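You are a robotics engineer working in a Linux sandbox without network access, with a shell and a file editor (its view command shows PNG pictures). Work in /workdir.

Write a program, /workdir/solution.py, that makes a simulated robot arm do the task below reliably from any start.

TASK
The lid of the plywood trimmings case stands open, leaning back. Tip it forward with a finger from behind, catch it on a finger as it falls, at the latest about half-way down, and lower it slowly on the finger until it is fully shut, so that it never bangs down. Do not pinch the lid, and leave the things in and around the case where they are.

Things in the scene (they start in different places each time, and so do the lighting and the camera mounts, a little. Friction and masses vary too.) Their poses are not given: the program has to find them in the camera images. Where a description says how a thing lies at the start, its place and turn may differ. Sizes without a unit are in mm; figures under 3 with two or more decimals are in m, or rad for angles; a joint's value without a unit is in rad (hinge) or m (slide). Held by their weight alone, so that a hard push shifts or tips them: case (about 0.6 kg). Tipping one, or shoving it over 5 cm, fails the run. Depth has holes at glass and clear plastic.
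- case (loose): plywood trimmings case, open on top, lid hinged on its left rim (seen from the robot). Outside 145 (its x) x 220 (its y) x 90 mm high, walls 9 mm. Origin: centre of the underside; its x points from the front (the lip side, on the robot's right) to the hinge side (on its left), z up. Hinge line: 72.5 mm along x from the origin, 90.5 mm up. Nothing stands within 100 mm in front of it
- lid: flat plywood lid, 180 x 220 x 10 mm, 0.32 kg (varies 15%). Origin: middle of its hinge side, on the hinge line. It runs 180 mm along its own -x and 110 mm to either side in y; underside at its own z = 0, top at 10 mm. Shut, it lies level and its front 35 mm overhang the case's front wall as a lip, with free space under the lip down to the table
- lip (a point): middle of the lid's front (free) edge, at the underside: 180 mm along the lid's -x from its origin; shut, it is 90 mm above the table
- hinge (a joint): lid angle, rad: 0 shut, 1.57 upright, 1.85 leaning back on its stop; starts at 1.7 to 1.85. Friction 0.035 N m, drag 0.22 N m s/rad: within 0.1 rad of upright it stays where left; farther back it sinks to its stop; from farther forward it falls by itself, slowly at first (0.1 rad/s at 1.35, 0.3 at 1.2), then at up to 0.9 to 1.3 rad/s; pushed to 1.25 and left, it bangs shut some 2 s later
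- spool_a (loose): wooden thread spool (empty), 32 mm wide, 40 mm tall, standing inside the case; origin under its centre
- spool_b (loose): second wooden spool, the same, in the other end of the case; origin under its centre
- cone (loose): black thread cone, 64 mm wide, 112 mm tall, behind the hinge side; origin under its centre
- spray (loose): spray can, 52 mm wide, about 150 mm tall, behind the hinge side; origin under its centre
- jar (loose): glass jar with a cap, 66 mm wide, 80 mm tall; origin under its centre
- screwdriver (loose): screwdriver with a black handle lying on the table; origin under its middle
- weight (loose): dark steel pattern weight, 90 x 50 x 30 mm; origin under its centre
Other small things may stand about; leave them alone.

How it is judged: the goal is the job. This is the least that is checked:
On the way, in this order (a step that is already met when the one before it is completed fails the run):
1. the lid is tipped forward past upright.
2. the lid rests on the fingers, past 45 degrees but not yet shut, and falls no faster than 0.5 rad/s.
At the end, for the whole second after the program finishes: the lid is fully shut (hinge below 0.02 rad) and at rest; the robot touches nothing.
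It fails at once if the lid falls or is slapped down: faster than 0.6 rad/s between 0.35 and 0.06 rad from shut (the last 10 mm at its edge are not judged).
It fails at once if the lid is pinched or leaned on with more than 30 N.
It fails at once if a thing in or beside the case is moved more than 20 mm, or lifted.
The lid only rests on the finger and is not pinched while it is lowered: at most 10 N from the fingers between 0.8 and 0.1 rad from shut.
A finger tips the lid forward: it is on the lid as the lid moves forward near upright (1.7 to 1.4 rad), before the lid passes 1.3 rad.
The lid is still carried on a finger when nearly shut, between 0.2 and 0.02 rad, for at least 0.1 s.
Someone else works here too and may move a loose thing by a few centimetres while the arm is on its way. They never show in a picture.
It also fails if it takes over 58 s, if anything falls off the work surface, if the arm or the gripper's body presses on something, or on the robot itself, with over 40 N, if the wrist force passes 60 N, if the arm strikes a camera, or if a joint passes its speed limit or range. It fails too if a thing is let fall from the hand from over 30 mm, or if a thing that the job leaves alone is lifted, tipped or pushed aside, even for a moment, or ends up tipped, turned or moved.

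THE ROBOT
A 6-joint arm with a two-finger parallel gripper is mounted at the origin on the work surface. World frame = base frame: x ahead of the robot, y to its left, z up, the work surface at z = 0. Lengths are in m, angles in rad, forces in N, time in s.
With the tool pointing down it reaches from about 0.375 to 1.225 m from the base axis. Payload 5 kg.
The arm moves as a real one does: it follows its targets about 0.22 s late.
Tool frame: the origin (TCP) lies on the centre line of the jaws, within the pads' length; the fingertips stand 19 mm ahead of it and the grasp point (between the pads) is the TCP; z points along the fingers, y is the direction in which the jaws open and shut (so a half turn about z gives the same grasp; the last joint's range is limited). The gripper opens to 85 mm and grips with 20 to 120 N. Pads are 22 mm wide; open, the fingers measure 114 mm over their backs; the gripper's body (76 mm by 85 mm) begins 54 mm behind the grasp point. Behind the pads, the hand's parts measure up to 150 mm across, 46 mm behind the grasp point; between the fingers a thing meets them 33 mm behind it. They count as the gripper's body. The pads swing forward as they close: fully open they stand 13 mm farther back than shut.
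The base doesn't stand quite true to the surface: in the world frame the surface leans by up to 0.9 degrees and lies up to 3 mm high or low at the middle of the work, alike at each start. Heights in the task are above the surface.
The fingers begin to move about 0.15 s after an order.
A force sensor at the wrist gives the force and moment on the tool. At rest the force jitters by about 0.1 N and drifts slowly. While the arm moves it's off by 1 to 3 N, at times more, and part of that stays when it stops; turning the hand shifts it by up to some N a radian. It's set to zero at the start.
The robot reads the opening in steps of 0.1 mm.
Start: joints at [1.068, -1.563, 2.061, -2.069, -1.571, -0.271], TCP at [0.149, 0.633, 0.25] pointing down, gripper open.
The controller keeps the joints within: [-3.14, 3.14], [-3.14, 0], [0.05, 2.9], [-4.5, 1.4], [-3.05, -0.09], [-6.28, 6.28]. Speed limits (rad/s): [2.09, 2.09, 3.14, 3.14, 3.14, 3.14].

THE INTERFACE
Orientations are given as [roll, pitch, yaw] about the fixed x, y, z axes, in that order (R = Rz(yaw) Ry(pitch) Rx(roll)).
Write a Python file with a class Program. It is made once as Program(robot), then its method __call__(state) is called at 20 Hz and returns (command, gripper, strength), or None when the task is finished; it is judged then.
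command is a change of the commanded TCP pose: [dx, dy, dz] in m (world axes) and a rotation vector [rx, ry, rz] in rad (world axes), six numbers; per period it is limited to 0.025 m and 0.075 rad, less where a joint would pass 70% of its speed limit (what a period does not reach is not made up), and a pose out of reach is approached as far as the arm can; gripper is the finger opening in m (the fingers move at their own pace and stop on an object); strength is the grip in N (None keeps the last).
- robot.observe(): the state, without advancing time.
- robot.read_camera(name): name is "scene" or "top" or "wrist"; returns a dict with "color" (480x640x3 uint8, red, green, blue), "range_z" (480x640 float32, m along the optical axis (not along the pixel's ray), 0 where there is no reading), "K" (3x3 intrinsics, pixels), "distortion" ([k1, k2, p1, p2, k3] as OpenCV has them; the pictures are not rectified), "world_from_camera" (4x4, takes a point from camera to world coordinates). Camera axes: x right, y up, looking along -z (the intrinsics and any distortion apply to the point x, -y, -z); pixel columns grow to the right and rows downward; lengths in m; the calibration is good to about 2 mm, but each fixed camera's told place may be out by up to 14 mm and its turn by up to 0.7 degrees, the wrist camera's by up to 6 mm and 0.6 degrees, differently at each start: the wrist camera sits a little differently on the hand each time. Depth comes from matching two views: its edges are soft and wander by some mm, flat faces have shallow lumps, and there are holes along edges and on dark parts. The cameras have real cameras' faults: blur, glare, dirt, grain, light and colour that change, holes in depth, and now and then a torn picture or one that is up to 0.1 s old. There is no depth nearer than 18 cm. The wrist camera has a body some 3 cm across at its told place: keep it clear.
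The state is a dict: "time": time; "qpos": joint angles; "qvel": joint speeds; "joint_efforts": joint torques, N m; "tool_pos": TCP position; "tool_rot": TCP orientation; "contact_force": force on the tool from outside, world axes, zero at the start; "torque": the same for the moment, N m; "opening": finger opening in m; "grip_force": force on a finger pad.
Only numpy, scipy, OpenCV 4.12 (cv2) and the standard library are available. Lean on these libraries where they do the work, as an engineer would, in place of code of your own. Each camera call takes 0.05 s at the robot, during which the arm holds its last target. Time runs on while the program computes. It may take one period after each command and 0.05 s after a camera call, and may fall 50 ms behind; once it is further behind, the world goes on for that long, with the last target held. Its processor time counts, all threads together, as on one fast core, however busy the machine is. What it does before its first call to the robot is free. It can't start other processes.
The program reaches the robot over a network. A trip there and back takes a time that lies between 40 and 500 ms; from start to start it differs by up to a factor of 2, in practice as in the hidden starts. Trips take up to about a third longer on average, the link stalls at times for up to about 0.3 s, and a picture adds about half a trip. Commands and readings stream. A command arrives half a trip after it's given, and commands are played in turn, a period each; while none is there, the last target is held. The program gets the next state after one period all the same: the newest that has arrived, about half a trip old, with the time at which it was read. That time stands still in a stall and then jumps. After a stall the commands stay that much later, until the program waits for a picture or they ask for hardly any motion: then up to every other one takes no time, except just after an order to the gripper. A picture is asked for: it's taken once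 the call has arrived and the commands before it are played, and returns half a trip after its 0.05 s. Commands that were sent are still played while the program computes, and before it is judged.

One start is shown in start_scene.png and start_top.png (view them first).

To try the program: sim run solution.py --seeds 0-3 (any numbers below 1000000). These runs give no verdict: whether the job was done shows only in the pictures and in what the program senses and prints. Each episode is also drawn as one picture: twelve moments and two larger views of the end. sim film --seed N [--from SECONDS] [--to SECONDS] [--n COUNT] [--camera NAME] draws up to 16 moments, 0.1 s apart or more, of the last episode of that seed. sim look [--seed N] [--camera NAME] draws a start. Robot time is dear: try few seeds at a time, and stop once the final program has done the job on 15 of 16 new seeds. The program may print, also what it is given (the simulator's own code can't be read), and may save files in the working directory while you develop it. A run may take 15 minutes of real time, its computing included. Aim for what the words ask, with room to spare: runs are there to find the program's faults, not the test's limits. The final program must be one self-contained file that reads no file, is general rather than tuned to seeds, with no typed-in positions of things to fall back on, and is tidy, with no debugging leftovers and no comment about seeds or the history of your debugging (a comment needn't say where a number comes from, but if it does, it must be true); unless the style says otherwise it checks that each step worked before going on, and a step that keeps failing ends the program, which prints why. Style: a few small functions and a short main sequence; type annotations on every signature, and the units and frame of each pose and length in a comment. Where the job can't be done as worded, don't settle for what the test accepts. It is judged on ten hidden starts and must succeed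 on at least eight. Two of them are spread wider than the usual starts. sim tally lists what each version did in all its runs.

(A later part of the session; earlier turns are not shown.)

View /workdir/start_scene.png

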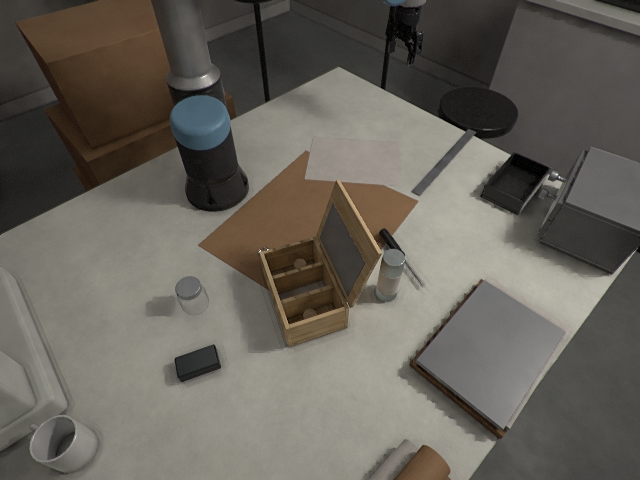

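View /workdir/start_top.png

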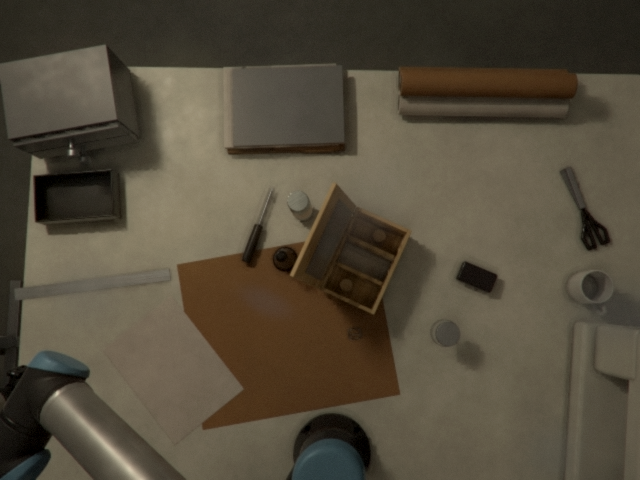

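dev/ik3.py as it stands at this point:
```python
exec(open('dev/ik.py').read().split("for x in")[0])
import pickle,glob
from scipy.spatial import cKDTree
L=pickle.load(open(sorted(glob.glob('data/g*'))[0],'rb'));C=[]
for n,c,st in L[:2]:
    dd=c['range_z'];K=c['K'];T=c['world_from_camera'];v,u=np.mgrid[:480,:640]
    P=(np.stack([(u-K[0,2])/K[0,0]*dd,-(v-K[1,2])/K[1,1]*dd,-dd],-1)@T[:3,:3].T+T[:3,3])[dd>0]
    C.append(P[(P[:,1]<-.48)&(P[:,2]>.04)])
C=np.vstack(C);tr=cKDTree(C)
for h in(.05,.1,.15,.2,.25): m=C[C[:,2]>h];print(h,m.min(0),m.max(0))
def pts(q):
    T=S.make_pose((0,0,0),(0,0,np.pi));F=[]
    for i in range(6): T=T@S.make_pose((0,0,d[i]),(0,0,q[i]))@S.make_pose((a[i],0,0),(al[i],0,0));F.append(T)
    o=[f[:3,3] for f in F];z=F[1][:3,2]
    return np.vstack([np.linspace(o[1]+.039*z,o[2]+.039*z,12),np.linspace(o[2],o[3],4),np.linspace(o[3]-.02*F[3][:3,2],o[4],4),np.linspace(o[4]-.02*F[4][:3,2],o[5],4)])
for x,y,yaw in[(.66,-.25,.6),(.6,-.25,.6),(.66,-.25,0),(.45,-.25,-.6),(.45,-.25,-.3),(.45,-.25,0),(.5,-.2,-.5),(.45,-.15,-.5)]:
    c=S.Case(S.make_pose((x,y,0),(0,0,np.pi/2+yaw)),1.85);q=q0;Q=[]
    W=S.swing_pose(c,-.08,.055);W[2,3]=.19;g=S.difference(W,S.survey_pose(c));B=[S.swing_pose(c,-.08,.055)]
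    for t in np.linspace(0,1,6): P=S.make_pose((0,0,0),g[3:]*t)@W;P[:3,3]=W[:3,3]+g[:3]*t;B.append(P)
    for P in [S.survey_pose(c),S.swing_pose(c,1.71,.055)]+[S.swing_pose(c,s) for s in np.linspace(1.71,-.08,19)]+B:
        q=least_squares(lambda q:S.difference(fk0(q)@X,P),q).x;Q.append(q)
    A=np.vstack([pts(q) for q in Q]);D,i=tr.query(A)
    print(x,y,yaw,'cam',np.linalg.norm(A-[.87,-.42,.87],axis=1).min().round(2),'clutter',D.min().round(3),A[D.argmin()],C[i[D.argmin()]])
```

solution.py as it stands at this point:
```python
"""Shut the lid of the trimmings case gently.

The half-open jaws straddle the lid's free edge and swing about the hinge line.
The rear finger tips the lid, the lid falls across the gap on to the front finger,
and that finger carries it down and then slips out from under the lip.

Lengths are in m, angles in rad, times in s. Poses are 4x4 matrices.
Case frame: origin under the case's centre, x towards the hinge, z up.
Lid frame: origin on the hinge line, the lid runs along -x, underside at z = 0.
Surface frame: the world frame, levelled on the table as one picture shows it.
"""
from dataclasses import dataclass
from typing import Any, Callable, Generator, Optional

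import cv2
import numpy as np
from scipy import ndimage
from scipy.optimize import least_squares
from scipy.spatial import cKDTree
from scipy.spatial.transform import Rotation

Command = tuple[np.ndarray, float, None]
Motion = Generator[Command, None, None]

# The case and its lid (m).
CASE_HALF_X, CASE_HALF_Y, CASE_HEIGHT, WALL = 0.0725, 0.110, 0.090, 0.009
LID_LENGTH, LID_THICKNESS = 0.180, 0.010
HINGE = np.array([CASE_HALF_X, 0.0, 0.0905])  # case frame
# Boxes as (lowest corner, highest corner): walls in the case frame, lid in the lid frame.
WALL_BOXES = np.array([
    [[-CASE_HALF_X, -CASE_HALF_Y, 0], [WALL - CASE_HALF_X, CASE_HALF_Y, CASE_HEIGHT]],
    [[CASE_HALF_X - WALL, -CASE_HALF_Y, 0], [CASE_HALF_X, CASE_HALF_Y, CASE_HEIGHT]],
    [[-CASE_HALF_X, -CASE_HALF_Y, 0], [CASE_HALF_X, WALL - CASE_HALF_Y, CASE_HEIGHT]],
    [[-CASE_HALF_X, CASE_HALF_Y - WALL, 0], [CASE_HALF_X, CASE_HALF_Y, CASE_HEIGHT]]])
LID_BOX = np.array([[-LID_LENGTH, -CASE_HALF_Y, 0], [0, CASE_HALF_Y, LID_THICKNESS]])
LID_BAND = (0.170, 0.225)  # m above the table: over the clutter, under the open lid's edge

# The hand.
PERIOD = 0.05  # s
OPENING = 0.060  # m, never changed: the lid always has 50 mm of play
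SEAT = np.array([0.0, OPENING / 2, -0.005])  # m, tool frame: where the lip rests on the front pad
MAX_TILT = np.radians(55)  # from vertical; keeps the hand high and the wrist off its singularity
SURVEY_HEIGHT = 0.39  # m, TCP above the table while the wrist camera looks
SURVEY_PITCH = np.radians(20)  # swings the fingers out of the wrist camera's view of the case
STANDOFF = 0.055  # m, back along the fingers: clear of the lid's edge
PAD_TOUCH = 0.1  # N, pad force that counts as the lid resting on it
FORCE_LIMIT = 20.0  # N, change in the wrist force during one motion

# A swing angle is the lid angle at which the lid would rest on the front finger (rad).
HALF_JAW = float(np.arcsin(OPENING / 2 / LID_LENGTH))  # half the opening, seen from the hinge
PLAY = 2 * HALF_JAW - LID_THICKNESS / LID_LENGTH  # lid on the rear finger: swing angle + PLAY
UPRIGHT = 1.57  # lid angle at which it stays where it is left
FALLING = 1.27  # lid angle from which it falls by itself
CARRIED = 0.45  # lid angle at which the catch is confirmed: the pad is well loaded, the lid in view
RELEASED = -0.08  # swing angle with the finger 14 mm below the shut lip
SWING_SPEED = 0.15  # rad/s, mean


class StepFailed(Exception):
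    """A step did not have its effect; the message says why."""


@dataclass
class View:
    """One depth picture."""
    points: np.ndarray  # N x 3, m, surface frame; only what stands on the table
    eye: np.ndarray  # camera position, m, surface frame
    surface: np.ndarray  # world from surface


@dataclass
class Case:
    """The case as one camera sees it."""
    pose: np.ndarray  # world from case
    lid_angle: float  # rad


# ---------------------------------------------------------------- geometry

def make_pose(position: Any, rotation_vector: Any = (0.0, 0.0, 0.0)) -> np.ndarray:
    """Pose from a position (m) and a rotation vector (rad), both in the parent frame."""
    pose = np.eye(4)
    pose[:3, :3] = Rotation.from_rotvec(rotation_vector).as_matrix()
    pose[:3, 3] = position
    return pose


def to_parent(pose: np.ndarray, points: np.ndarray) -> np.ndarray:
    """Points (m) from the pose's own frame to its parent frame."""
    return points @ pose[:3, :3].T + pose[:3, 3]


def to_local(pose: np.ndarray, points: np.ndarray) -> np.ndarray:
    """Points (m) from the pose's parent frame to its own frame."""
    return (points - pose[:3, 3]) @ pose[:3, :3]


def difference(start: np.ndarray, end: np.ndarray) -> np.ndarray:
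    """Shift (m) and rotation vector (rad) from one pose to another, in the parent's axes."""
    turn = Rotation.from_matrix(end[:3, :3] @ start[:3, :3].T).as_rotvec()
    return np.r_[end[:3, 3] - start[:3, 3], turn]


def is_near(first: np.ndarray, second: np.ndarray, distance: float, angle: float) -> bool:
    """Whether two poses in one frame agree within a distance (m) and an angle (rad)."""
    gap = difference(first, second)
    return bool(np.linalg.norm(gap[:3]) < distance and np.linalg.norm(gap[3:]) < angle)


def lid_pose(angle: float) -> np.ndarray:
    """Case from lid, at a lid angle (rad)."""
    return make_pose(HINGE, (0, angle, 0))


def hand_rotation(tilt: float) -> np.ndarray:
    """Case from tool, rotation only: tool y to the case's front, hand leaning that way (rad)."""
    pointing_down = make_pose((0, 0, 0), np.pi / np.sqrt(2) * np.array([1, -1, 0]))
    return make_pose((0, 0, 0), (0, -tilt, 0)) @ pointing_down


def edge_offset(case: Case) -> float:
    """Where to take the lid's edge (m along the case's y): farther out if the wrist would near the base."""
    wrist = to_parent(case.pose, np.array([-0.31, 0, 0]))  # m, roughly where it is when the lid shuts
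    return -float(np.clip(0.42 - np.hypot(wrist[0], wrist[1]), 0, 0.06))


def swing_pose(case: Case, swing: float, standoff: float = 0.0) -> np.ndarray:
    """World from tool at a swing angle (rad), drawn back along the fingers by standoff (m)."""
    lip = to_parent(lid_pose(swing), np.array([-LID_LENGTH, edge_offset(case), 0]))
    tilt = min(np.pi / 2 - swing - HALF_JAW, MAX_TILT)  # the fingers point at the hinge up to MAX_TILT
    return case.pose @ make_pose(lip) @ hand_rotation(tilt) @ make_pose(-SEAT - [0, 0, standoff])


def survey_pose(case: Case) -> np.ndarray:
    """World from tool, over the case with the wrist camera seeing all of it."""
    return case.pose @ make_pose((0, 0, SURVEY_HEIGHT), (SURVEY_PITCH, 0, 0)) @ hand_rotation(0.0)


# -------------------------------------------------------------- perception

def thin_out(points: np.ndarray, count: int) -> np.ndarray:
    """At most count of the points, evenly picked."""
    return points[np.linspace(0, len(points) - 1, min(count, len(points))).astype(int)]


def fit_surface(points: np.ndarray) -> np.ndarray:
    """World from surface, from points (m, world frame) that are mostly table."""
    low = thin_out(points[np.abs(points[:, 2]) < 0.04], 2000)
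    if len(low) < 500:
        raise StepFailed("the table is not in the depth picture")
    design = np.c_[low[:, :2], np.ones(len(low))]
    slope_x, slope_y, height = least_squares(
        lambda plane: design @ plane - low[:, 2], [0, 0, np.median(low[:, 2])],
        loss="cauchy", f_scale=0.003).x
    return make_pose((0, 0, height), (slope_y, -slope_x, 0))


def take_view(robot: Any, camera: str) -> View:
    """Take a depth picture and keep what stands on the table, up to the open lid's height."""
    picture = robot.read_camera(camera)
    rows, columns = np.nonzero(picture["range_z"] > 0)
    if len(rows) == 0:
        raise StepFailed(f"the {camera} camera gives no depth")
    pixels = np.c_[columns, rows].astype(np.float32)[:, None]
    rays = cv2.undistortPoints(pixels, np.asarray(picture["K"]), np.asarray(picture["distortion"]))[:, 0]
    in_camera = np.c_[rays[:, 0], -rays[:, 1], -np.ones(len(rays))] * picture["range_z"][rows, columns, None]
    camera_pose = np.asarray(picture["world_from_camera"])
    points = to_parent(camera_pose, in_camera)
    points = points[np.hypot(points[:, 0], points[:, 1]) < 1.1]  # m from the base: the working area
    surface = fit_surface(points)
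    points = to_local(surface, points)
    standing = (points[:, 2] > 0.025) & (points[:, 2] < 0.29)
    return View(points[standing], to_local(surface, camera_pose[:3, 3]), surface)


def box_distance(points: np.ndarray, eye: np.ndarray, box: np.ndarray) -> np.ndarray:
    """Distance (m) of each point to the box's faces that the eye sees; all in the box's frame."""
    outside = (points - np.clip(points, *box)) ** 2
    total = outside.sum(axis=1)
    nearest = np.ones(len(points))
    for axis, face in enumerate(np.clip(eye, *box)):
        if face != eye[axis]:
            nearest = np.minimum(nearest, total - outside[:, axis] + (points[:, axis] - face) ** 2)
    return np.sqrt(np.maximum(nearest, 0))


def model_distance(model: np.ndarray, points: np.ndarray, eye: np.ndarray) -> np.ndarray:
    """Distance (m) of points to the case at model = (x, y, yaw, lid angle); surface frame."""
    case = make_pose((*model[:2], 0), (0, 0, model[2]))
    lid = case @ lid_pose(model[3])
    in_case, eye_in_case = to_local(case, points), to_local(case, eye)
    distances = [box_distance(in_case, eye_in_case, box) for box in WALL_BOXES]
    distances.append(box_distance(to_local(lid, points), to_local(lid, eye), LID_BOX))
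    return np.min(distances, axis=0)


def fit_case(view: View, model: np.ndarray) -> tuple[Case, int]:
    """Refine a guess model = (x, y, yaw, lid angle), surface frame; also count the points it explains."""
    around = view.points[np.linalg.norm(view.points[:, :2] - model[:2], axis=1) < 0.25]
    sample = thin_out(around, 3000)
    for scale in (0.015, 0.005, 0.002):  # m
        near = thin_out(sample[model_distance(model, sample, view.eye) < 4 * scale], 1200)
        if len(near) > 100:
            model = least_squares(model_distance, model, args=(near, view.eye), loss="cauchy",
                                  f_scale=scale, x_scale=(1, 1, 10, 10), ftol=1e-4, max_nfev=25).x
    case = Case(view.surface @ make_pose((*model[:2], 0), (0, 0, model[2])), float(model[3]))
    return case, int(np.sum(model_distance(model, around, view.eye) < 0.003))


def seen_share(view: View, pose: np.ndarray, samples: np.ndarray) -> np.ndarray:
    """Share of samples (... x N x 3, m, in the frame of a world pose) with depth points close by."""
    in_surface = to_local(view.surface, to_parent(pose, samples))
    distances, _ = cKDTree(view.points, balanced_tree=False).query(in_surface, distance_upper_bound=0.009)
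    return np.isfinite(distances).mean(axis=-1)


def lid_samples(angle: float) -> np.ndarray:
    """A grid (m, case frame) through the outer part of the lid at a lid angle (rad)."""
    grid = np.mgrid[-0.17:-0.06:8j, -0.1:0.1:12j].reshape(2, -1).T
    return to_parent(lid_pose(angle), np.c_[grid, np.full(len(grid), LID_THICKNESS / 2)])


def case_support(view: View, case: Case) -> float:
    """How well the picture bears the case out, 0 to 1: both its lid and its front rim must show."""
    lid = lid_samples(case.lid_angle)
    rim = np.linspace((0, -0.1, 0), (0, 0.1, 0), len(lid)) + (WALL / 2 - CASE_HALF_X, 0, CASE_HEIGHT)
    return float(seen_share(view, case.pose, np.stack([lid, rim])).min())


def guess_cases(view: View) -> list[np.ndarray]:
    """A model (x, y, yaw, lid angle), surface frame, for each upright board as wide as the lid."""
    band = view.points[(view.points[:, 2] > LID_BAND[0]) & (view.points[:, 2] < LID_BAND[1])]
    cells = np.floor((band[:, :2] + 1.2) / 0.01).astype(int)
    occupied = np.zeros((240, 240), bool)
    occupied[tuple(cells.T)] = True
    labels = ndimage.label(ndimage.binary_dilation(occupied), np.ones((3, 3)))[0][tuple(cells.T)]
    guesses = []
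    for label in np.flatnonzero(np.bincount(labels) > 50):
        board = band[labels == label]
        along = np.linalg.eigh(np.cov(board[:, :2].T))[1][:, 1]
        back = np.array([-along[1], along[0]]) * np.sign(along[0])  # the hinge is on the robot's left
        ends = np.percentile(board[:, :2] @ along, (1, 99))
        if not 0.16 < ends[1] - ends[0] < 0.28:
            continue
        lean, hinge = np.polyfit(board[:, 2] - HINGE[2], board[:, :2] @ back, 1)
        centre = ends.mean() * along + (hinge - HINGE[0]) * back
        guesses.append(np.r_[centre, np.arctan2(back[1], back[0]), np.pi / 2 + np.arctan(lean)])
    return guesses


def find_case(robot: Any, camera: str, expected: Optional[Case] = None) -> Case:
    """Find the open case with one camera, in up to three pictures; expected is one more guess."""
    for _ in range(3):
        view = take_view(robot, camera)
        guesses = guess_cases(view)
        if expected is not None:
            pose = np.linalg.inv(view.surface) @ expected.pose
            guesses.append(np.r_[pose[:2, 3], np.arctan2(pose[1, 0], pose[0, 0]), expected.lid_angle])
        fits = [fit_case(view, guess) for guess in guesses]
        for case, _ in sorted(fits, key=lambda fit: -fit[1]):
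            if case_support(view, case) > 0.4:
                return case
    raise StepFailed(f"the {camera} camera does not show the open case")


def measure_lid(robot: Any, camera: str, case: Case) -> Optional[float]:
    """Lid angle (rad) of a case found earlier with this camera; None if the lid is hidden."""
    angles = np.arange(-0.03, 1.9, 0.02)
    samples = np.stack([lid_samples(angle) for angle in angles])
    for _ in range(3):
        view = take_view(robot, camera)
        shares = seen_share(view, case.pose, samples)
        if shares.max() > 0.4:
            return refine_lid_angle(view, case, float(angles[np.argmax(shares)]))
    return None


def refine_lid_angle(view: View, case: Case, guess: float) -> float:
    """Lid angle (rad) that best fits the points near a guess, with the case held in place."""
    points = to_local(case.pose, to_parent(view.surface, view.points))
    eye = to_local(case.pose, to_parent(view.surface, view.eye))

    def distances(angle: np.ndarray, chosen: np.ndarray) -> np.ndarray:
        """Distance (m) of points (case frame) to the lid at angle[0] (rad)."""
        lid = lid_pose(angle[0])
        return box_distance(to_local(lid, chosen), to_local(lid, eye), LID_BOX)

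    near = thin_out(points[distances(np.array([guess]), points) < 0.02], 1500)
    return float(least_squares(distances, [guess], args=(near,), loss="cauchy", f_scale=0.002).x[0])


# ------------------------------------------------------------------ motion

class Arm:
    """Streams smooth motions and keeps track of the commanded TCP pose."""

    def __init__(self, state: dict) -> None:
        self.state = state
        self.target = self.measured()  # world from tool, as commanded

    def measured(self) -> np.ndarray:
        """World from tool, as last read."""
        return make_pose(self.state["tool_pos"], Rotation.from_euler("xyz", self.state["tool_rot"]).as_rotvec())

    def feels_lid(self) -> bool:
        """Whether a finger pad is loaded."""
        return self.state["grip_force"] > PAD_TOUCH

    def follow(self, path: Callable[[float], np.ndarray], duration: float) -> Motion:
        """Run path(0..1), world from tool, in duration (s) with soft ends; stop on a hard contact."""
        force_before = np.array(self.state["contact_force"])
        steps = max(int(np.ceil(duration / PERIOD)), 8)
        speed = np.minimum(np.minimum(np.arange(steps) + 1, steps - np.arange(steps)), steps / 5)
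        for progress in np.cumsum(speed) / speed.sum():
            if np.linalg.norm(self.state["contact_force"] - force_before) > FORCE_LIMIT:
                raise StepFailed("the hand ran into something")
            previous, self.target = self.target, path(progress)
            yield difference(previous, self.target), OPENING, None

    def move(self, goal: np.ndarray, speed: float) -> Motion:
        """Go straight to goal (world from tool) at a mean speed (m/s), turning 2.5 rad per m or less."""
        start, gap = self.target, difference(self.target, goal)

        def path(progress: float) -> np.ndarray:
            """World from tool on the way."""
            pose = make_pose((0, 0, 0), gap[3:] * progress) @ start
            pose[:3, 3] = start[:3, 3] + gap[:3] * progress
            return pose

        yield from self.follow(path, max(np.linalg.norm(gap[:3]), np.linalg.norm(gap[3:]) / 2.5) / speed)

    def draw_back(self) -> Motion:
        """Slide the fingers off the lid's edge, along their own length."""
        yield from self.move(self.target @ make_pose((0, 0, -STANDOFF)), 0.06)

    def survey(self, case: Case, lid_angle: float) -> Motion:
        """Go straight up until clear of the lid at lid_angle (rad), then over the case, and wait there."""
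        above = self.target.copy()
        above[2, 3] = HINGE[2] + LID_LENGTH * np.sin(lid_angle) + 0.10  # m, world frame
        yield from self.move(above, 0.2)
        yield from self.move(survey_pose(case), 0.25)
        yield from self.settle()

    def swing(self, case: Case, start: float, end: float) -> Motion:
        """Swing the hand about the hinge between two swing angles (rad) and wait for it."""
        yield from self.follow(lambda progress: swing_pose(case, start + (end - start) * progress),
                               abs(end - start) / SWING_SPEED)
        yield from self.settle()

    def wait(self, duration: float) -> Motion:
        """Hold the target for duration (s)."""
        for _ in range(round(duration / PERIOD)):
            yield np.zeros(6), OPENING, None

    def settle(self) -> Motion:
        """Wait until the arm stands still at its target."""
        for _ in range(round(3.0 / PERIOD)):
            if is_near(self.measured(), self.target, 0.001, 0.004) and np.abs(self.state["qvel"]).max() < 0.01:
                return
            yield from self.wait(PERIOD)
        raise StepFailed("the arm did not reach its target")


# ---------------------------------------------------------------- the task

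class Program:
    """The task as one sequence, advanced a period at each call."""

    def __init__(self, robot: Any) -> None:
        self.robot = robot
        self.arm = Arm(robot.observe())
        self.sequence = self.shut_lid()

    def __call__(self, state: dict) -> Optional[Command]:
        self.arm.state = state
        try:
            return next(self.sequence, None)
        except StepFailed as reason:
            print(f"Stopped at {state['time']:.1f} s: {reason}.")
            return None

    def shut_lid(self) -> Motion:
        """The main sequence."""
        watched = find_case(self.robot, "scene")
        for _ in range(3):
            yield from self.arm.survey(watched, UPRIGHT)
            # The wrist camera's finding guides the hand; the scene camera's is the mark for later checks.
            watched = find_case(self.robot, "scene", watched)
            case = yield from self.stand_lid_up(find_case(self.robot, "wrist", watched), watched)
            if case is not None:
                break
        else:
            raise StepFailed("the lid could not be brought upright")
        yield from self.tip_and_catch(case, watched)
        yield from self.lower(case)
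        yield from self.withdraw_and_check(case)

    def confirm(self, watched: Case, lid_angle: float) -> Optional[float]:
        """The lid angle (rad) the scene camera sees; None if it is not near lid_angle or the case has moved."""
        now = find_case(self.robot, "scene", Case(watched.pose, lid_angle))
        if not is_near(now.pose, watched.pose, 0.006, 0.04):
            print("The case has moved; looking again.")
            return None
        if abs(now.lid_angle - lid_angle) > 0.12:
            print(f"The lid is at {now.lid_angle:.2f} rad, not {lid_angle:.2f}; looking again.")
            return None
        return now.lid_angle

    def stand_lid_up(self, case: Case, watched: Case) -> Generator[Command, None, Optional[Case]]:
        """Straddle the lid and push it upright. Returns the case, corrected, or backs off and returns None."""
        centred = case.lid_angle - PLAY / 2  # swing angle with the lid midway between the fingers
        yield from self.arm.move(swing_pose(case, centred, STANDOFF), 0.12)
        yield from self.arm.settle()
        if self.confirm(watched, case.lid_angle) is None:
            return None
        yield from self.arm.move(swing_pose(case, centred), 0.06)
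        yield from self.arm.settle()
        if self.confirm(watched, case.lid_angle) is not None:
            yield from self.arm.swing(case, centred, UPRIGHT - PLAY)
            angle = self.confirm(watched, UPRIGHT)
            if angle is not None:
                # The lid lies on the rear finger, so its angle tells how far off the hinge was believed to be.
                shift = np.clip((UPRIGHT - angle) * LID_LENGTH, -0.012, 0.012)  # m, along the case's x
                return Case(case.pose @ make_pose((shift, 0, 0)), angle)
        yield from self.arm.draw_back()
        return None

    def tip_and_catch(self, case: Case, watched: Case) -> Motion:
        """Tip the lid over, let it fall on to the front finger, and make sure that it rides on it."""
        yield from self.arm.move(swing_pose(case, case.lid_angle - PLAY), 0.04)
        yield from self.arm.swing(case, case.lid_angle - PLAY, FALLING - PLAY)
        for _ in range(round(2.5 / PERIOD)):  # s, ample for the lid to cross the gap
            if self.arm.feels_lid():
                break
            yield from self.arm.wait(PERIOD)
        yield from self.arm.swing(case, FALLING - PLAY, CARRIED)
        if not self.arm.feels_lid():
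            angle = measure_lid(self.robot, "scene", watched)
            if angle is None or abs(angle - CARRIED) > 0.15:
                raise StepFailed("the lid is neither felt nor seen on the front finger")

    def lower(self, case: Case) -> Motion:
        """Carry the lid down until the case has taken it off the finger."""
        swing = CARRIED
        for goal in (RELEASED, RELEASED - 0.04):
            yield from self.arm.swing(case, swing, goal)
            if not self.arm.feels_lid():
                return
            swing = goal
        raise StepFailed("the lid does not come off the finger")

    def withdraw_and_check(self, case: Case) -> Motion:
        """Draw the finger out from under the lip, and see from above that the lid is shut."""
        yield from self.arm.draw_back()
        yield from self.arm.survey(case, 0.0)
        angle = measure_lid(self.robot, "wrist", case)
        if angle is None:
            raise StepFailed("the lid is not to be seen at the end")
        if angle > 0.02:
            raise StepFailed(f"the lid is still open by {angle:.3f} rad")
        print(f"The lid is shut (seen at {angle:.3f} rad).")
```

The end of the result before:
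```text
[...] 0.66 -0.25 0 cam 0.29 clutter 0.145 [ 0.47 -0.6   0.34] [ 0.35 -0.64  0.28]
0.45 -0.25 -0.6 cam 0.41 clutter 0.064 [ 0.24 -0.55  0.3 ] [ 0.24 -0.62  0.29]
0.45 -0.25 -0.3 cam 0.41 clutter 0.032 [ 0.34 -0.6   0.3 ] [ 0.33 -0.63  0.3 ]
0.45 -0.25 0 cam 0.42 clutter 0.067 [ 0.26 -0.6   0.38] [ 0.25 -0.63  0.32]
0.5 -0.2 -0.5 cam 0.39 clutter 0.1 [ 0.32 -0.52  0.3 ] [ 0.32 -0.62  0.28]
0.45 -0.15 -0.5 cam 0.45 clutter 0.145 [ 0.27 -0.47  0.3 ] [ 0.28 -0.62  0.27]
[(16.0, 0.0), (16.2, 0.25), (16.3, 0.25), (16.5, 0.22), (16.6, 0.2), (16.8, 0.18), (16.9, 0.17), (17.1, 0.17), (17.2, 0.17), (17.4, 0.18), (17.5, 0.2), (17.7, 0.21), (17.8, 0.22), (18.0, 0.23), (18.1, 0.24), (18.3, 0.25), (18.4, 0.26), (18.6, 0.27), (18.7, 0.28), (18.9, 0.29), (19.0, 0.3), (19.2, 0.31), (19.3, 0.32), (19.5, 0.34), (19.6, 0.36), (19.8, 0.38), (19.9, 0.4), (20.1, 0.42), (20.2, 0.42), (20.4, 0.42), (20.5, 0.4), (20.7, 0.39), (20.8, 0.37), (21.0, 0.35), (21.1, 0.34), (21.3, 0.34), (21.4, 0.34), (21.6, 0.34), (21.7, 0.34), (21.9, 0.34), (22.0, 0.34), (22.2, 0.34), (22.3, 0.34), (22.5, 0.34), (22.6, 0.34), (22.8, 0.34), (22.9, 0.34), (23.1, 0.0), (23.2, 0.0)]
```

```bash
cd /workdir; cat > dev/ik4.py <<'E'
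exec(open('dev/ik3.py').read().split("for x,y,yaw in")[0])
for off,tilt,so in[(0,55,.055),(.06,55,.04),(.06,50,.04),(.07,47,.04)]:
  S.edge_offset=lambda c:-off; S.MAX_TILT=np.radians(tilt);o=[]
  for x,y,yaw in[(.62,-.25,.6),(.45,-.25,-.6),(.45,-.25,-.3),(.45,-.25,0),(.45,-.25,.3),(.5,-.22,-.5),(.5,-.22,-.2),(.45,-.18,-.3)]:
    c=S.Case(S.make_pose((x,y,0),(0,0,np.pi/2+yaw)),1.85);q=q0;Q=[]
    W=S.swing_pose(c,-.08,so);B=[W.copy()];W[2,3]=.19;g=S.difference(W,S.survey_pose(c))
    for t in np.linspace(0,1,6): P=S.make_pose((0,0,0),g[3:]*t)@W;P[:3,3]=W[:3,3]+g[:3]*t;B.append(P)
    for P in [S.swing_pose(c,s) for s in np.linspace(1.71,-.08,9)]+B:
        q=least_squares(lambda q:S.difference(fk0(q)@X,P),q).x;Q.append(q)
    A=np.vstack([pts(q) for q in Q]);o.append(tr.query(A)[0].min()*1000)
  print(off,tilt,so,np.round(o))
E
python3 dev/ik4.py | tail -4
```

```text
0 55 0.055 [155.  64.  32.  67.  77.  81.  88.  95.]
0.06 55 0.04 [131.  42.  62.  60. 118.  81.  76. 110.]
0.06 50 0.04 [151.  63.  82.  82. 128. 105. 100. 134.]
0.07 47 0.04 [160.  72. 101.  95. 141. 121. 110. 151.]
```

```bash
cd /workdir; python3 - <<'E'
s=open('solution.py').read()
def rep(a,b):
    global s
    assert s.count(a)==1,a
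    s=s.replace(a,b)
rep("OPENING = 0.060  # m, never changed: the lid always has 50 mm of play","OPENING = 0.065  # m, never changed: far wider than the lid is thick, so it cannot be pinched")
rep("-0.005])","-0.006])")
rep("np.radians(55)","np.radians(50)")
rep("STANDOFF = 0.055","STANDOFF = 0.045")
rep("FALLING = 1.27","FALLING = 1.29")
rep('''farther out if the wrist would near the base."""''','''towards the far end for a case close by.

    That keeps the leaning wrist away from the robot's shoulder and from the things beside the base.
    """''')
rep("0.42 - np.hypot(wrist[0], wrist[1])","0.50 - wrist[0]")
rep("# m, roughly where it is when the lid shuts","# m, world frame: roughly its place as the lid shuts")
open('solution.py','w').write(s)
E
cat solution.py dev/tail.py > dev/logged.py;  sim run dev/logged.py --seeds 29-29;sim run dev/logged.py --seeds 31-31; sim run dev/logged.py --seeds 21-21
```

```text
seed 29: ran (29.1 s, 0.98 s of it while the program computed)
  peaks (forces smoothed over 0.04 s; joint_speed as a share of its limit): {'wrist_N': 1.5, 'joint_speed': 0.37}
  printed:
    0.2 scene [ 0.473  -0.051  -0.0015] -0.57 1.842 sup 1.0
    4.8 scene [ 0.4729 -0.0504 -0.0015] -0.569 1.852 sup 1.0
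    5.0 wrist [ 0.459  -0.0411  0.0055] -0.565 1.854 sup 1.0
    7.3 scene [ 0.4727 -0.0511 -0.0014] -0.563 1.86 sup 0.94
    8.8 scene [ 0.4731 -0.0507 -0.0015] -0.565 1.848 sup 0.77
    12.6 scene [ 0.4733 -0.0507 -0.0016] -0.562 1.571 sup 0.66
    27.7 lid wrist -0.0010406246489144473
    The lid is shut (seen at -0.001 rad).
    pad [(10.3, 'on', 1.548), (15.0, 'off', 0.994), (16.7, 'on', 0.982), (23.6, 'off', -0.014)] max 0.7059904094785452 offset -0.06
    /workdir/data/r1799219724064127216.pkl
seed 29 drawn, picture: /workdir/pics/film_17_29.png
1 run
seed 31: ran (29.1 s, 0.76 s of it while the program computed)
  peaks (forces smoothed over 0.04 s; joint_speed as a share of its limit): {'wrist_N': 1.33, 'joint_speed': 0.34}
  printed:
    0.2 scene [ 0.5739 -0.2283  0.0085] 0.175 1.85 sup 1.0
    5.3 scene [ 0.5739 -0.2282  0.0086] 0.176 1.849 sup 0.95
    5.6 wrist [ 0.5827 -0.2332  0.0008] 0.16 1.854 sup 1.0
    7.9 scene [ 0.5736 -0.2285  0.0085] 0.175 1.849 sup 1.0
    9.5 scene [ 0.5739 -0.2282  0.0085] 0.174 1.849 sup 0.94
    13.1 scene [ 0.5735 -0.228   0.0087] 0.173 1.531 sup 0.61
    27.7 lid wrist 0.0005870240774363069
    The lid is shut (seen at 0.001 rad).
    pad [(10.7, 'on', 1.568), (15.2, 'off', 1.032), (16.9, 'on', 1.02), (23.6, 'off', 0.008)] max 0.4144518810790032 offset -0.0
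    /workdir/data/r1799219744519037567.pkl
seed 31 drawn, picture: /workdir/pics/film_18_31.png
1 run
seed 21: ran (28.47 s, 0.73 s of it while the program computed)
  peaks (forces smoothed over 0.04 s; joint_speed as a share of its limit): {'wrist_N': 1.36, 'joint_speed': 0.35}
  printed:
    0.2 scene [ 0.5185 -0.1506  0.012 ] -0.046 1.814 sup 1.0
    5.0 scene [ 0.5185 -0.1507  0.0118] -0.047 1.852 sup 0.99
    5.2 wrist [ 0.5221 -0.153   0.0034] -0.05 1.852 sup 1.0
    7.5 scene [ 0.5187 -0.1508  0.0119] -0.047 1.854 sup 1.0
    8.9 scene [ 0.5183 -0.1506  0.012 ] -0.048 1.853 sup 0.92
    12.4 scene [ 0.5184 -0.1508  0.0119] -0.046 1.563 sup 0.7
    27.1 lid wrist -0.003385730438860726
    The lid is shut (seen at -0.003 rad).
    pad [(10.3, 'on', 1.55), (14.7, 'off', 1.004), (16.3, 'on', 0.988), (23.1, 'off', -0.012)] max 0.4701214120723307 offset -0.0
    /workdir/data/r1799219765283867869.pkl
seed 21 drawn, picture: /workdir/pics/film_19_21.png
1 run
```

View /workdir/pics/film_17_29.png

```bash
cd /workdir; sim film --seed 29 --from 22.5 --to 26 --n 8 --camera wrist; cat solution.py
```

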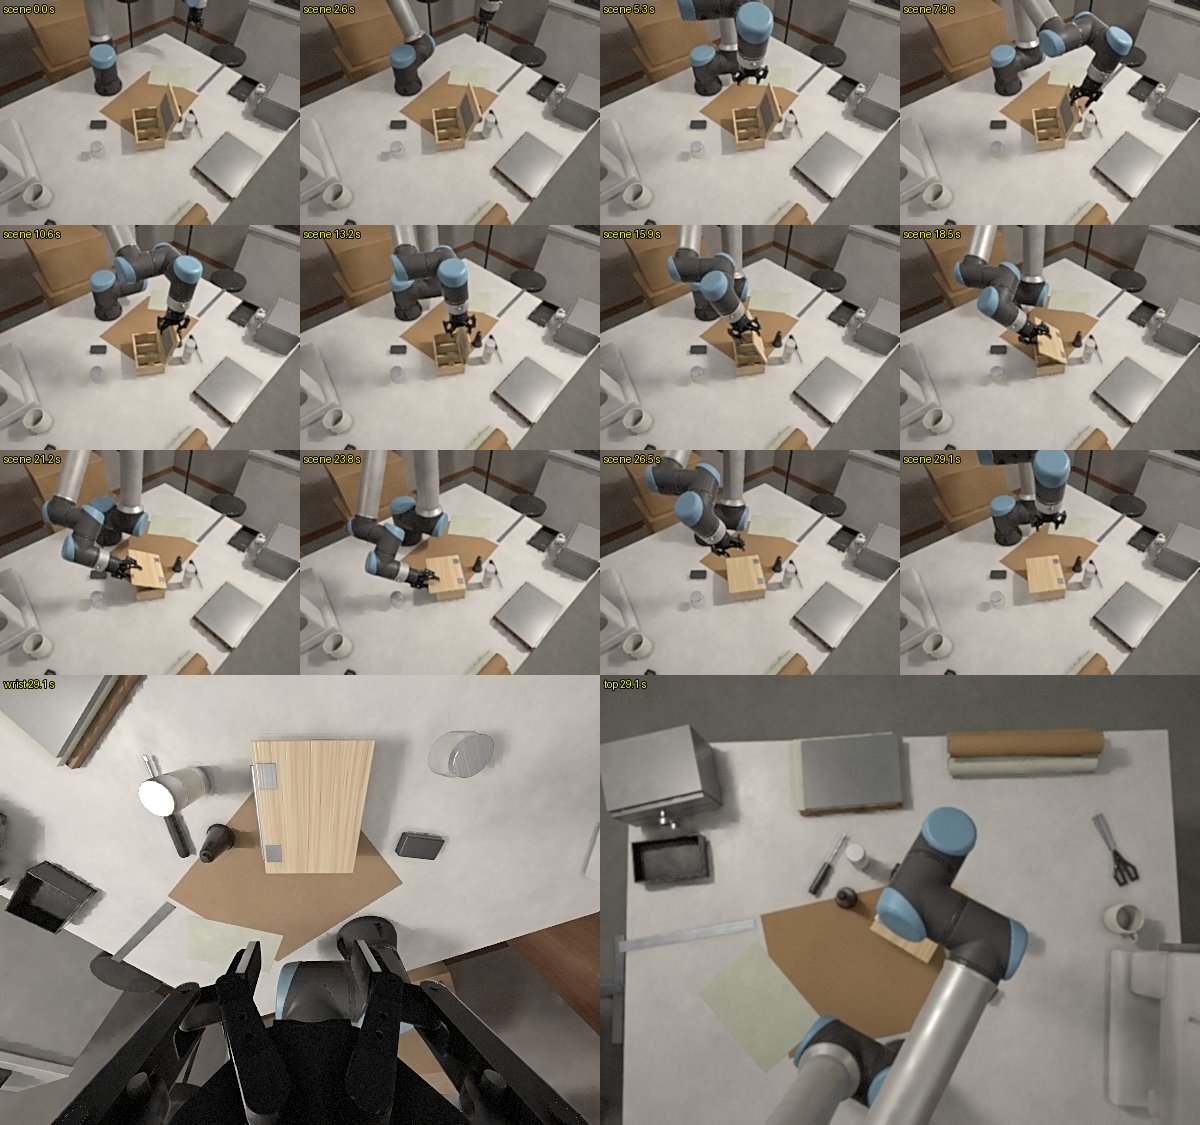

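```text
picture: /workdir/pics/part_1_29.png
"""Shut the lid of the trimmings case gently.

The half-open jaws straddle the lid's free edge and swing about the hinge line.
The rear finger tips the lid, the lid falls across the gap on to the front finger,
and that finger carries it down and then slips out from under the lip.

Lengths are in m, angles in rad, times in s. Poses are 4x4 matrices.
Case frame: origin under the case's centre, x towards the hinge, z up.
Lid frame: origin on the hinge line, the lid runs along -x, underside at z = 0.
Surface frame: the world frame, levelled on the table as one picture shows it.
"""
from dataclasses import dataclass
from typing import Any, Callable, Generator, Optional

import cv2
import numpy as np
from scipy import ndimage
from scipy.optimize import least_squares
from scipy.spatial import cKDTree
from scipy.spatial.transform import Rotation

Command = tuple[np.ndarray, float, None]
Motion = Generator[Command, None, None]

# The case and its lid (m).
CASE_HALF_X, CASE_HALF_Y, CASE_HEIGHT, WALL = 0.0725, 0.110, 0.090, 0.009
LID_LENGTH, LID_THICKNESS = 0.180, 0.010
HINGE = np.array([CASE_HALF_X, 0.0, 0.0905])  # case frame
# Boxes as (lowest corner, highest corner): walls in the case frame, lid in the lid frame.
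WALL_BOXES = np.array([
    [[-CASE_HALF_X, -CASE_HALF_Y, 0], [WALL - CASE_HALF_X, CASE_HALF_Y, CASE_HEIGHT]],
    [[CASE_HALF_X - WALL, -CASE_HALF_Y, 0], [CASE_HALF_X, CASE_HALF_Y, CASE_HEIGHT]],
    [[-CASE_HALF_X, -CASE_HALF_Y, 0], [CASE_HALF_X, WALL - CASE_HALF_Y, CASE_HEIGHT]],
    [[-CASE_HALF_X, CASE_HALF_Y - WALL, 0], [CASE_HALF_X, CASE_HALF_Y, CASE_HEIGHT]]])
LID_BOX = np.array([[-LID_LENGTH, -CASE_HALF_Y, 0], [0, CASE_HALF_Y, LID_THICKNESS]])
LID_BAND = (0.170, 0.225)  # m above the table: over the clutter, under the open lid's edge

# The hand.
PERIOD = 0.05  # s
OPENING = 0.065  # m, never changed: far wider than the lid is thick, so it cannot be pinched
SEAT = np.array([0.0, OPENING / 2, -0.006])  # m, tool frame: where the lip rests on the front pad
MAX_TILT = np.radians(50)  # from vertical; keeps the hand high and the wrist off its singularity
SURVEY_HEIGHT = 0.39  # m, TCP above the table while the wrist camera looks
SURVEY_PITCH = np.radians(20)  # swings the fingers out of the wrist camera's view of the case
STANDOFF = 0.045  # m, back along the fingers: clear of the lid's edge
PAD_TOUCH = 0.1  # N, pad force that counts as the lid resting on it
FORCE_LIMIT = 20.0  # N, change in the wrist force during one motion

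# A swing angle is the lid angle at which the lid would rest on the front finger (rad).
HALF_JAW = float(np.arcsin(OPENING / 2 / LID_LENGTH))  # half the opening, seen from the hinge
PLAY = 2 * HALF_JAW - LID_THICKNESS / LID_LENGTH  # lid on the rear finger: swing angle + PLAY
UPRIGHT = 1.57  # lid angle at which it stays where it is left
FALLING = 1.29  # lid angle from which it falls by itself
CARRIED = 0.45  # lid angle at which the catch is confirmed: the pad is well loaded, the lid in view
RELEASED = -0.08  # swing angle with the finger 14 mm below the shut lip
SWING_SPEED = 0.15  # rad/s, mean


class StepFailed(Exception):
    """A step did not have its effect; the message says why."""


@dataclass
class View:
    """One depth picture."""
    points: np.ndarray  # N x 3, m, surface frame; only what stands on the table
    eye: np.ndarray  # camera position, m, surface frame
    surface: np.ndarray  # world from surface


@dataclass
class Case:
    """The case as one camera sees it."""
    pose: np.ndarray  # world from case
    lid_angle: float  # rad


# ---------------------------------------------------------------- geometry

def make_pose(position: Any, rotation_vector: Any = (0.0, 0.0, 0.0)) -> np.ndarray:
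    """Pose from a position (m) and a rotation vector (rad), both in the parent frame."""
    pose = np.eye(4)
    pose[:3, :3] = Rotation.from_rotvec(rotation_vector).as_matrix()
    pose[:3, 3] = position
    return pose


def to_parent(pose: np.ndarray, points: np.ndarray) -> np.ndarray:
    """Points (m) from the pose's own frame to its parent frame."""
    return points @ pose[:3, :3].T + pose[:3, 3]


def to_local(pose: np.ndarray, points: np.ndarray) -> np.ndarray:
    """Points (m) from the pose's parent frame to its own frame."""
    return (points - pose[:3, 3]) @ pose[:3, :3]


def difference(start: np.ndarray, end: np.ndarray) -> np.ndarray:
    """Shift (m) and rotation vector (rad) from one pose to another, in the parent's axes."""
    turn = Rotation.from_matrix(end[:3, :3] @ start[:3, :3].T).as_rotvec()
    return np.r_[end[:3, 3] - start[:3, 3], turn]


def is_near(first: np.ndarray, second: np.ndarray, distance: float, angle: float) -> bool:
    """Whether two poses in one frame agree within a distance (m) and an angle (rad)."""
    gap = difference(first, second)
    return bool(np.linalg.norm(gap[:3]) < distance and np.linalg.norm(gap[3:]) < angle)


def lid_pose(angle: float) -> np.ndarray:
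    """Case from lid, at a lid angle (rad)."""
    return make_pose(HINGE, (0, angle, 0))


def hand_rotation(tilt: float) -> np.ndarray:
    """Case from tool, rotation only: tool y to the case's front, hand leaning that way (rad)."""
    pointing_down = make_pose((0, 0, 0), np.pi / np.sqrt(2) * np.array([1, -1, 0]))
    return make_pose((0, 0, 0), (0, -tilt, 0)) @ pointing_down


def edge_offset(case: Case) -> float:
    """Where to take the lid's edge (m along the case's y): towards the far end for a case close by.

    That keeps the leaning wrist away from the robot's shoulder and from the things beside the base.
    """
    wrist = to_parent(case.pose, np.array([-0.31, 0, 0]))  # m, world frame: roughly its place as the lid shuts
    return -float(np.clip(0.50 - wrist[0], 0, 0.06))


def swing_pose(case: Case, swing: float, standoff: float = 0.0) -> np.ndarray:
    """World from tool at a swing angle (rad), drawn back along the fingers by standoff (m)."""
    lip = to_parent(lid_pose(swing), np.array([-LID_LENGTH, edge_offset(case), 0]))
    tilt = min(np.pi / 2 - swing - HALF_JAW, MAX_TILT)  # the fingers point at the hinge up to MAX_TILT
    return case.pose @ make_pose(lip) @ hand_rotation(tilt) @ make_pose(-SEAT - [0, 0, standoff])


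def survey_pose(case: Case) -> np.ndarray:
    """World from tool, over the case with the wrist camera seeing all of it."""
    return case.pose @ make_pose((0, 0, SURVEY_HEIGHT), (SURVEY_PITCH, 0, 0)) @ hand_rotation(0.0)


# -------------------------------------------------------------- perception

def thin_out(points: np.ndarray, count: int) -> np.ndarray:
    """At most count of the points, evenly picked."""
    return points[np.linspace(0, len(points) - 1, min(count, len(points))).astype(int)]


def fit_surface(points: np.ndarray) -> np.ndarray:
    """World from surface, from points (m, world frame) that are mostly table."""
    low = thin_out(points[np.abs(points[:, 2]) < 0.04], 2000)
    if len(low) < 500:
        raise StepFailed("the table is not in the depth picture")
    design = np.c_[low[:, :2], np.ones(len(low))]
    slope_x, slope_y, height = least_squares(
        lambda plane: design @ plane - low[:, 2], [0, 0, np.median(low[:, 2])],
        loss="cauchy", f_scale=0.003).x
    return make_pose((0, 0, height), (slope_y, -slope_x, 0))


def take_view(robot: Any, camera: str) -> View:
    """Take a depth picture and keep what stands on the table, up to the open lid's height."""
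    picture = robot.read_camera(camera)
    rows, columns = np.nonzero(picture["range_z"] > 0)
    if len(rows) == 0:
        raise StepFailed(f"the {camera} camera gives no depth")
    pixels = np.c_[columns, rows].astype(np.float32)[:, None]
    rays = cv2.undistortPoints(pixels, np.asarray(picture["K"]), np.asarray(picture["distortion"]))[:, 0]
    in_camera = np.c_[rays[:, 0], -rays[:, 1], -np.ones(len(rays))] * picture["range_z"][rows, columns, None]
    camera_pose = np.asarray(picture["world_from_camera"])
    points = to_parent(camera_pose, in_camera)
    points = points[np.hypot(points[:, 0], points[:, 1]) < 1.1]  # m from the base: the working area
    surface = fit_surface(points)
    points = to_local(surface, points)
    standing = (points[:, 2] > 0.025) & (points[:, 2] < 0.29)
    return View(points[standing], to_local(surface, camera_pose[:3, 3]), surface)


def box_distance(points: np.ndarray, eye: np.ndarray, box: np.ndarray) -> np.ndarray:
    """Distance (m) of each point to the box's faces that the eye sees; all in the box's frame."""
    outside = (points - np.clip(points, *box)) ** 2
    total = outside.sum(axis=1)
    nearest = np.ones(len(points))
    for axis, face in enumerate(np.clip(eye, *box)):
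        if face != eye[axis]:
            nearest = np.minimum(nearest, total - outside[:, axis] + (points[:, axis] - face) ** 2)
    return np.sqrt(np.maximum(nearest, 0))


def model_distance(model: np.ndarray, points: np.ndarray, eye: np.ndarray) -> np.ndarray:
    """Distance (m) of points to the case at model = (x, y, yaw, lid angle); surface frame."""
    case = make_pose((*model[:2], 0), (0, 0, model[2]))
    lid = case @ lid_pose(model[3])
    in_case, eye_in_case = to_local(case, points), to_local(case, eye)
    distances = [box_distance(in_case, eye_in_case, box) for box in WALL_BOXES]
    distances.append(box_distance(to_local(lid, points), to_local(lid, eye), LID_BOX))
    return np.min(distances, axis=0)


def fit_case(view: View, model: np.ndarray) -> tuple[Case, int]:
    """Refine a guess model = (x, y, yaw, lid angle), surface frame; also count the points it explains."""
    around = view.points[np.linalg.norm(view.points[:, :2] - model[:2], axis=1) < 0.25]
    sample = thin_out(around, 3000)
    for scale in (0.015, 0.005, 0.002):  # m
        near = thin_out(sample[model_distance(model, sample, view.eye) < 4 * scale], 1200)
        if len(near) > 100:
            model = least_squares(model_distance, model, args=(near, view.eye), loss="cauchy",
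                                  f_scale=scale, x_scale=(1, 1, 10, 10), ftol=1e-4, max_nfev=25).x
    case = Case(view.surface @ make_pose((*model[:2], 0), (0, 0, model[2])), float(model[3]))
    return case, int(np.sum(model_distance(model, around, view.eye) < 0.003))


def seen_share(view: View, pose: np.ndarray, samples: np.ndarray) -> np.ndarray:
    """Share of samples (... x N x 3, m, in the frame of a world pose) with depth points close by."""
    in_surface = to_local(view.surface, to_parent(pose, samples))
    distances, _ = cKDTree(view.points, balanced_tree=False).query(in_surface, distance_upper_bound=0.009)
    return np.isfinite(distances).mean(axis=-1)


def lid_samples(angle: float) -> np.ndarray:
    """A grid (m, case frame) through the outer part of the lid at a lid angle (rad)."""
    grid = np.mgrid[-0.17:-0.06:8j, -0.1:0.1:12j].reshape(2, -1).T
    return to_parent(lid_pose(angle), np.c_[grid, np.full(len(grid), LID_THICKNESS / 2)])


def case_support(view: View, case: Case) -> float:
    """How well the picture bears the case out, 0 to 1: both its lid and its front rim must show."""
    lid = lid_samples(case.lid_angle)
    rim = np.linspace((0, -0.1, 0), (0, 0.1, 0), len(lid)) + (WALL / 2 - CASE_HALF_X, 0, CASE_HEIGHT)
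    return float(seen_share(view, case.pose, np.stack([lid, rim])).min())


def guess_cases(view: View) -> list[np.ndarray]:
    """A model (x, y, yaw, lid angle), surface frame, for each upright board as wide as the lid."""
    band = view.points[(view.points[:, 2] > LID_BAND[0]) & (view.points[:, 2] < LID_BAND[1])]
    cells = np.floor((band[:, :2] + 1.2) / 0.01).astype(int)
    occupied = np.zeros((240, 240), bool)
    occupied[tuple(cells.T)] = True
    labels = ndimage.label(ndimage.binary_dilation(occupied), np.ones((3, 3)))[0][tuple(cells.T)]
    guesses = []
    for label in np.flatnonzero(np.bincount(labels) > 50):
        board = band[labels == label]
        along = np.linalg.eigh(np.cov(board[:, :2].T))[1][:, 1]
        back = np.array([-along[1], along[0]]) * np.sign(along[0])  # the hinge is on the robot's left
        ends = np.percentile(board[:, :2] @ along, (1, 99))
        if not 0.16 < ends[1] - ends[0] < 0.28:
            continue
        lean, hinge = np.polyfit(board[:, 2] - HINGE[2], board[:, :2] @ back, 1)
        centre = ends.mean() * along + (hinge - HINGE[0]) * back
        guesses.append(np.r_[centre, np.arctan2(back[1], back[0]), np.pi / 2 + np.arctan(lean)])
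    return guesses


def find_case(robot: Any, camera: str, expected: Optional[Case] = None) -> Case:
    """Find the open case with one camera, in up to three pictures; expected is one more guess."""
    for _ in range(3):
        view = take_view(robot, camera)
        guesses = guess_cases(view)
        if expected is not None:
            pose = np.linalg.inv(view.surface) @ expected.pose
            guesses.append(np.r_[pose[:2, 3], np.arctan2(pose[1, 0], pose[0, 0]), expected.lid_angle])
        fits = [fit_case(view, guess) for guess in guesses]
        for case, _ in sorted(fits, key=lambda fit: -fit[1]):
            if case_support(view, case) > 0.4:
                return case
    raise StepFailed(f"the {camera} camera does not show the open case")


def measure_lid(robot: Any, camera: str, case: Case) -> Optional[float]:
    """Lid angle (rad) of a case found earlier with this camera; None if the lid is hidden."""
    angles = np.arange(-0.03, 1.9, 0.02)
    samples = np.stack([lid_samples(angle) for angle in angles])
    for _ in range(3):
        view = take_view(robot, camera)
        shares = seen_share(view, case.pose, samples)
        if shares.max() > 0.4:
            return refine_lid_angle(view, case, float(angles[np.argmax(shares)]))
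    return None


def refine_lid_angle(view: View, case: Case, guess: float) -> float:
    """Lid angle (rad) that best fits the points near a guess, with the case held in place."""
    points = to_local(case.pose, to_parent(view.surface, view.points))
    eye = to_local(case.pose, to_parent(view.surface, view.eye))

    def distances(angle: np.ndarray, chosen: np.ndarray) -> np.ndarray:
        """Distance (m) of points (case frame) to the lid at angle[0] (rad)."""
        lid = lid_pose(angle[0])
        return box_distance(to_local(lid, chosen), to_local(lid, eye), LID_BOX)

    near = thin_out(points[distances(np.array([guess]), points) < 0.02], 1500)
    return float(least_squares(distances, [guess], args=(near,), loss="cauchy", f_scale=0.002).x[0])


# ------------------------------------------------------------------ motion

class Arm:
    """Streams smooth motions and keeps track of the commanded TCP pose."""

    def __init__(self, state: dict) -> None:
        self.state = state
        self.target = self.measured()  # world from tool, as commanded

    def measured(self) -> np.ndarray:
        """World from tool, as last read."""
        return make_pose(self.state["tool_pos"], Rotation.from_euler("xyz", self.state["tool_rot"]).as_rotvec())

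    def feels_lid(self) -> bool:
        """Whether a finger pad is loaded."""
        return self.state["grip_force"] > PAD_TOUCH

    def follow(self, path: Callable[[float], np.ndarray], duration: float) -> Motion:
        """Run path(0..1), world from tool, in duration (s) with soft ends; stop on a hard contact."""
        force_before = np.array(self.state["contact_force"])
        steps = max(int(np.ceil(duration / PERIOD)), 8)
        speed = np.minimum(np.minimum(np.arange(steps) + 1, steps - np.arange(steps)), steps / 5)
        for progress in np.cumsum(speed) / speed.sum():
            if np.linalg.norm(self.state["contact_force"] - force_before) > FORCE_LIMIT:
                raise StepFailed("the hand ran into something")
            previous, self.target = self.target, path(progress)
            yield difference(previous, self.target), OPENING, None

    def move(self, goal: np.ndarray, speed: float) -> Motion:
        """Go straight to goal (world from tool) at a mean speed (m/s), turning 2.5 rad per m or less."""
        start, gap = self.target, difference(self.target, goal)

        def path(progress: float) -> np.ndarray:
            """World from tool on the way."""
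            pose = make_pose((0, 0, 0), gap[3:] * progress) @ start
            pose[:3, 3] = start[:3, 3] + gap[:3] * progress
            return pose

        yield from self.follow(path, max(np.linalg.norm(gap[:3]), np.linalg.norm(gap[3:]) / 2.5) / speed)

    def draw_back(self) -> Motion:
        """Slide the fingers off the lid's edge, along their own length."""
        yield from self.move(self.target @ make_pose((0, 0, -STANDOFF)), 0.06)

    def survey(self, case: Case, lid_angle: float) -> Motion:
        """Go straight up until clear of the lid at lid_angle (rad), then over the case, and wait there."""
        above = self.target.copy()
        above[2, 3] = HINGE[2] + LID_LENGTH * np.sin(lid_angle) + 0.10  # m, world frame
        yield from self.move(above, 0.2)
        yield from self.move(survey_pose(case), 0.25)
        yield from self.settle()

    def swing(self, case: Case, start: float, end: float) -> Motion:
        """Swing the hand about the hinge between two swing angles (rad) and wait for it."""
        yield from self.follow(lambda progress: swing_pose(case, start + (end - start) * progress),
                               abs(end - start) / SWING_SPEED)
        yield from self.settle()

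    def wait(self, duration: float) -> Motion:
        """Hold the target for duration (s)."""
        for _ in range(round(duration / PERIOD)):
            yield np.zeros(6), OPENING, None

    def settle(self) -> Motion:
        """Wait until the arm stands still at its target."""
        for _ in range(round(3.0 / PERIOD)):
            if is_near(self.measured(), self.target, 0.001, 0.004) and np.abs(self.state["qvel"]).max() < 0.01:
                return
            yield from self.wait(PERIOD)
        raise StepFailed("the arm did not reach its target")


# ---------------------------------------------------------------- the task

class Program:
    """The task as one sequence, advanced a period at each call."""

    def __init__(self, robot: Any) -> None:
        self.robot = robot
        self.arm = Arm(robot.observe())
        self.sequence = self.shut_lid()

    def __call__(self, state: dict) -> Optional[Command]:
        self.arm.state = state
        try:
            return next(self.sequence, None)
        except StepFailed as reason:
            print(f"Stopped at {state['time']:.1f} s: {reason}.")
            return None

    def shut_lid(self) -> Motion:
        """The main sequence."""
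        watched = find_case(self.robot, "scene")
        for _ in range(3):
            yield from self.arm.survey(watched, UPRIGHT)
            # The wrist camera's finding guides the hand; the scene camera's is the mark for later checks.
            watched = find_case(self.robot, "scene", watched)
            case = yield from self.stand_lid_up(find_case(self.robot, "wrist", watched), watched)
            if case is not None:
                break
        else:
            raise StepFailed("the lid could not be brought upright")
        yield from self.tip_and_catch(case, watched)
        yield from self.lower(case)
        yield from self.withdraw_and_check(case)

    def confirm(self, watched: Case, lid_angle: float) -> Optional[float]:
        """The lid angle (rad) the scene camera sees; None if it is not near lid_angle or the case has moved."""
        now = find_case(self.robot, "scene", Case(watched.pose, lid_angle))
        if not is_near(now.pose, watched.pose, 0.006, 0.04):
            print("The case has moved; looking again.")
            return None
        if abs(now.lid_angle - lid_angle) > 0.12:
            print(f"The lid is at {now.lid_angle:.2f} rad, not {lid_angle:.2f}; looking again.")
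            return None
        return now.lid_angle

    def stand_lid_up(self, case: Case, watched: Case) -> Generator[Command, None, Optional[Case]]:
        """Straddle the lid and push it upright. Returns the case, corrected, or backs off and returns None."""
        centred = case.lid_angle - PLAY / 2  # swing angle with the lid midway between the fingers
        yield from self.arm.move(swing_pose(case, centred, STANDOFF), 0.12)
        yield from self.arm.settle()
        if self.confirm(watched, case.lid_angle) is None:
            return None
        yield from self.arm.move(swing_pose(case, centred), 0.06)
        yield from self.arm.settle()
        if self.confirm(watched, case.lid_angle) is not None:
            yield from self.arm.swing(case, centred, UPRIGHT - PLAY)
            angle = self.confirm(watched, UPRIGHT)
            if angle is not None:
                # The lid lies on the rear finger, so its angle tells how far off the hinge was believed to be.
                shift = np.clip((UPRIGHT - angle) * LID_LENGTH, -0.012, 0.012)  # m, along the case's x
                return Case(case.pose @ make_pose((shift, 0, 0)), angle)
        yield from self.arm.draw_back()
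        return None

    def tip_and_catch(self, case: Case, watched: Case) -> Motion:
        """Tip the lid over, let it fall on to the front finger, and make sure that it rides on it."""
        yield from self.arm.move(swing_pose(case, case.lid_angle - PLAY), 0.04)
        yield from self.arm.swing(case, case.lid_angle - PLAY, FALLING - PLAY)
        for _ in range(round(2.5 / PERIOD)):  # s, ample for the lid to cross the gap
            if self.arm.feels_lid():
                break
            yield from self.arm.wait(PERIOD)
        yield from self.arm.swing(case, FALLING - PLAY, CARRIED)
        if not self.arm.feels_lid():
            angle = measure_lid(self.robot, "scene", watched)
            if angle is None or abs(angle - CARRIED) > 0.15:
                raise StepFailed("the lid is neither felt nor seen on the front finger")

    def lower(self, case: Case) -> Motion:
        """Carry the lid down until the case has taken it off the finger."""
        swing = CARRIED
        for goal in (RELEASED, RELEASED - 0.04):
            yield from self.arm.swing(case, swing, goal)
            if not self.arm.feels_lid():
                return
            swing = goal
        raise StepFailed("the lid does not come off the finger")

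    def withdraw_and_check(self, case: Case) -> Motion:
        """Draw the finger out from under the lip, and see from above that the lid is shut."""
        yield from self.arm.draw_back()
        yield from self.arm.survey(case, 0.0)
        angle = measure_lid(self.robot, "wrist", case)
        if angle is None:
            raise StepFailed("the lid is not to be seen at the end")
        if angle > 0.02:
            raise StepFailed(f"the lid is still open by {angle:.3f} rad")
        print(f"The lid is shut (seen at {angle:.3f} rad).")
```

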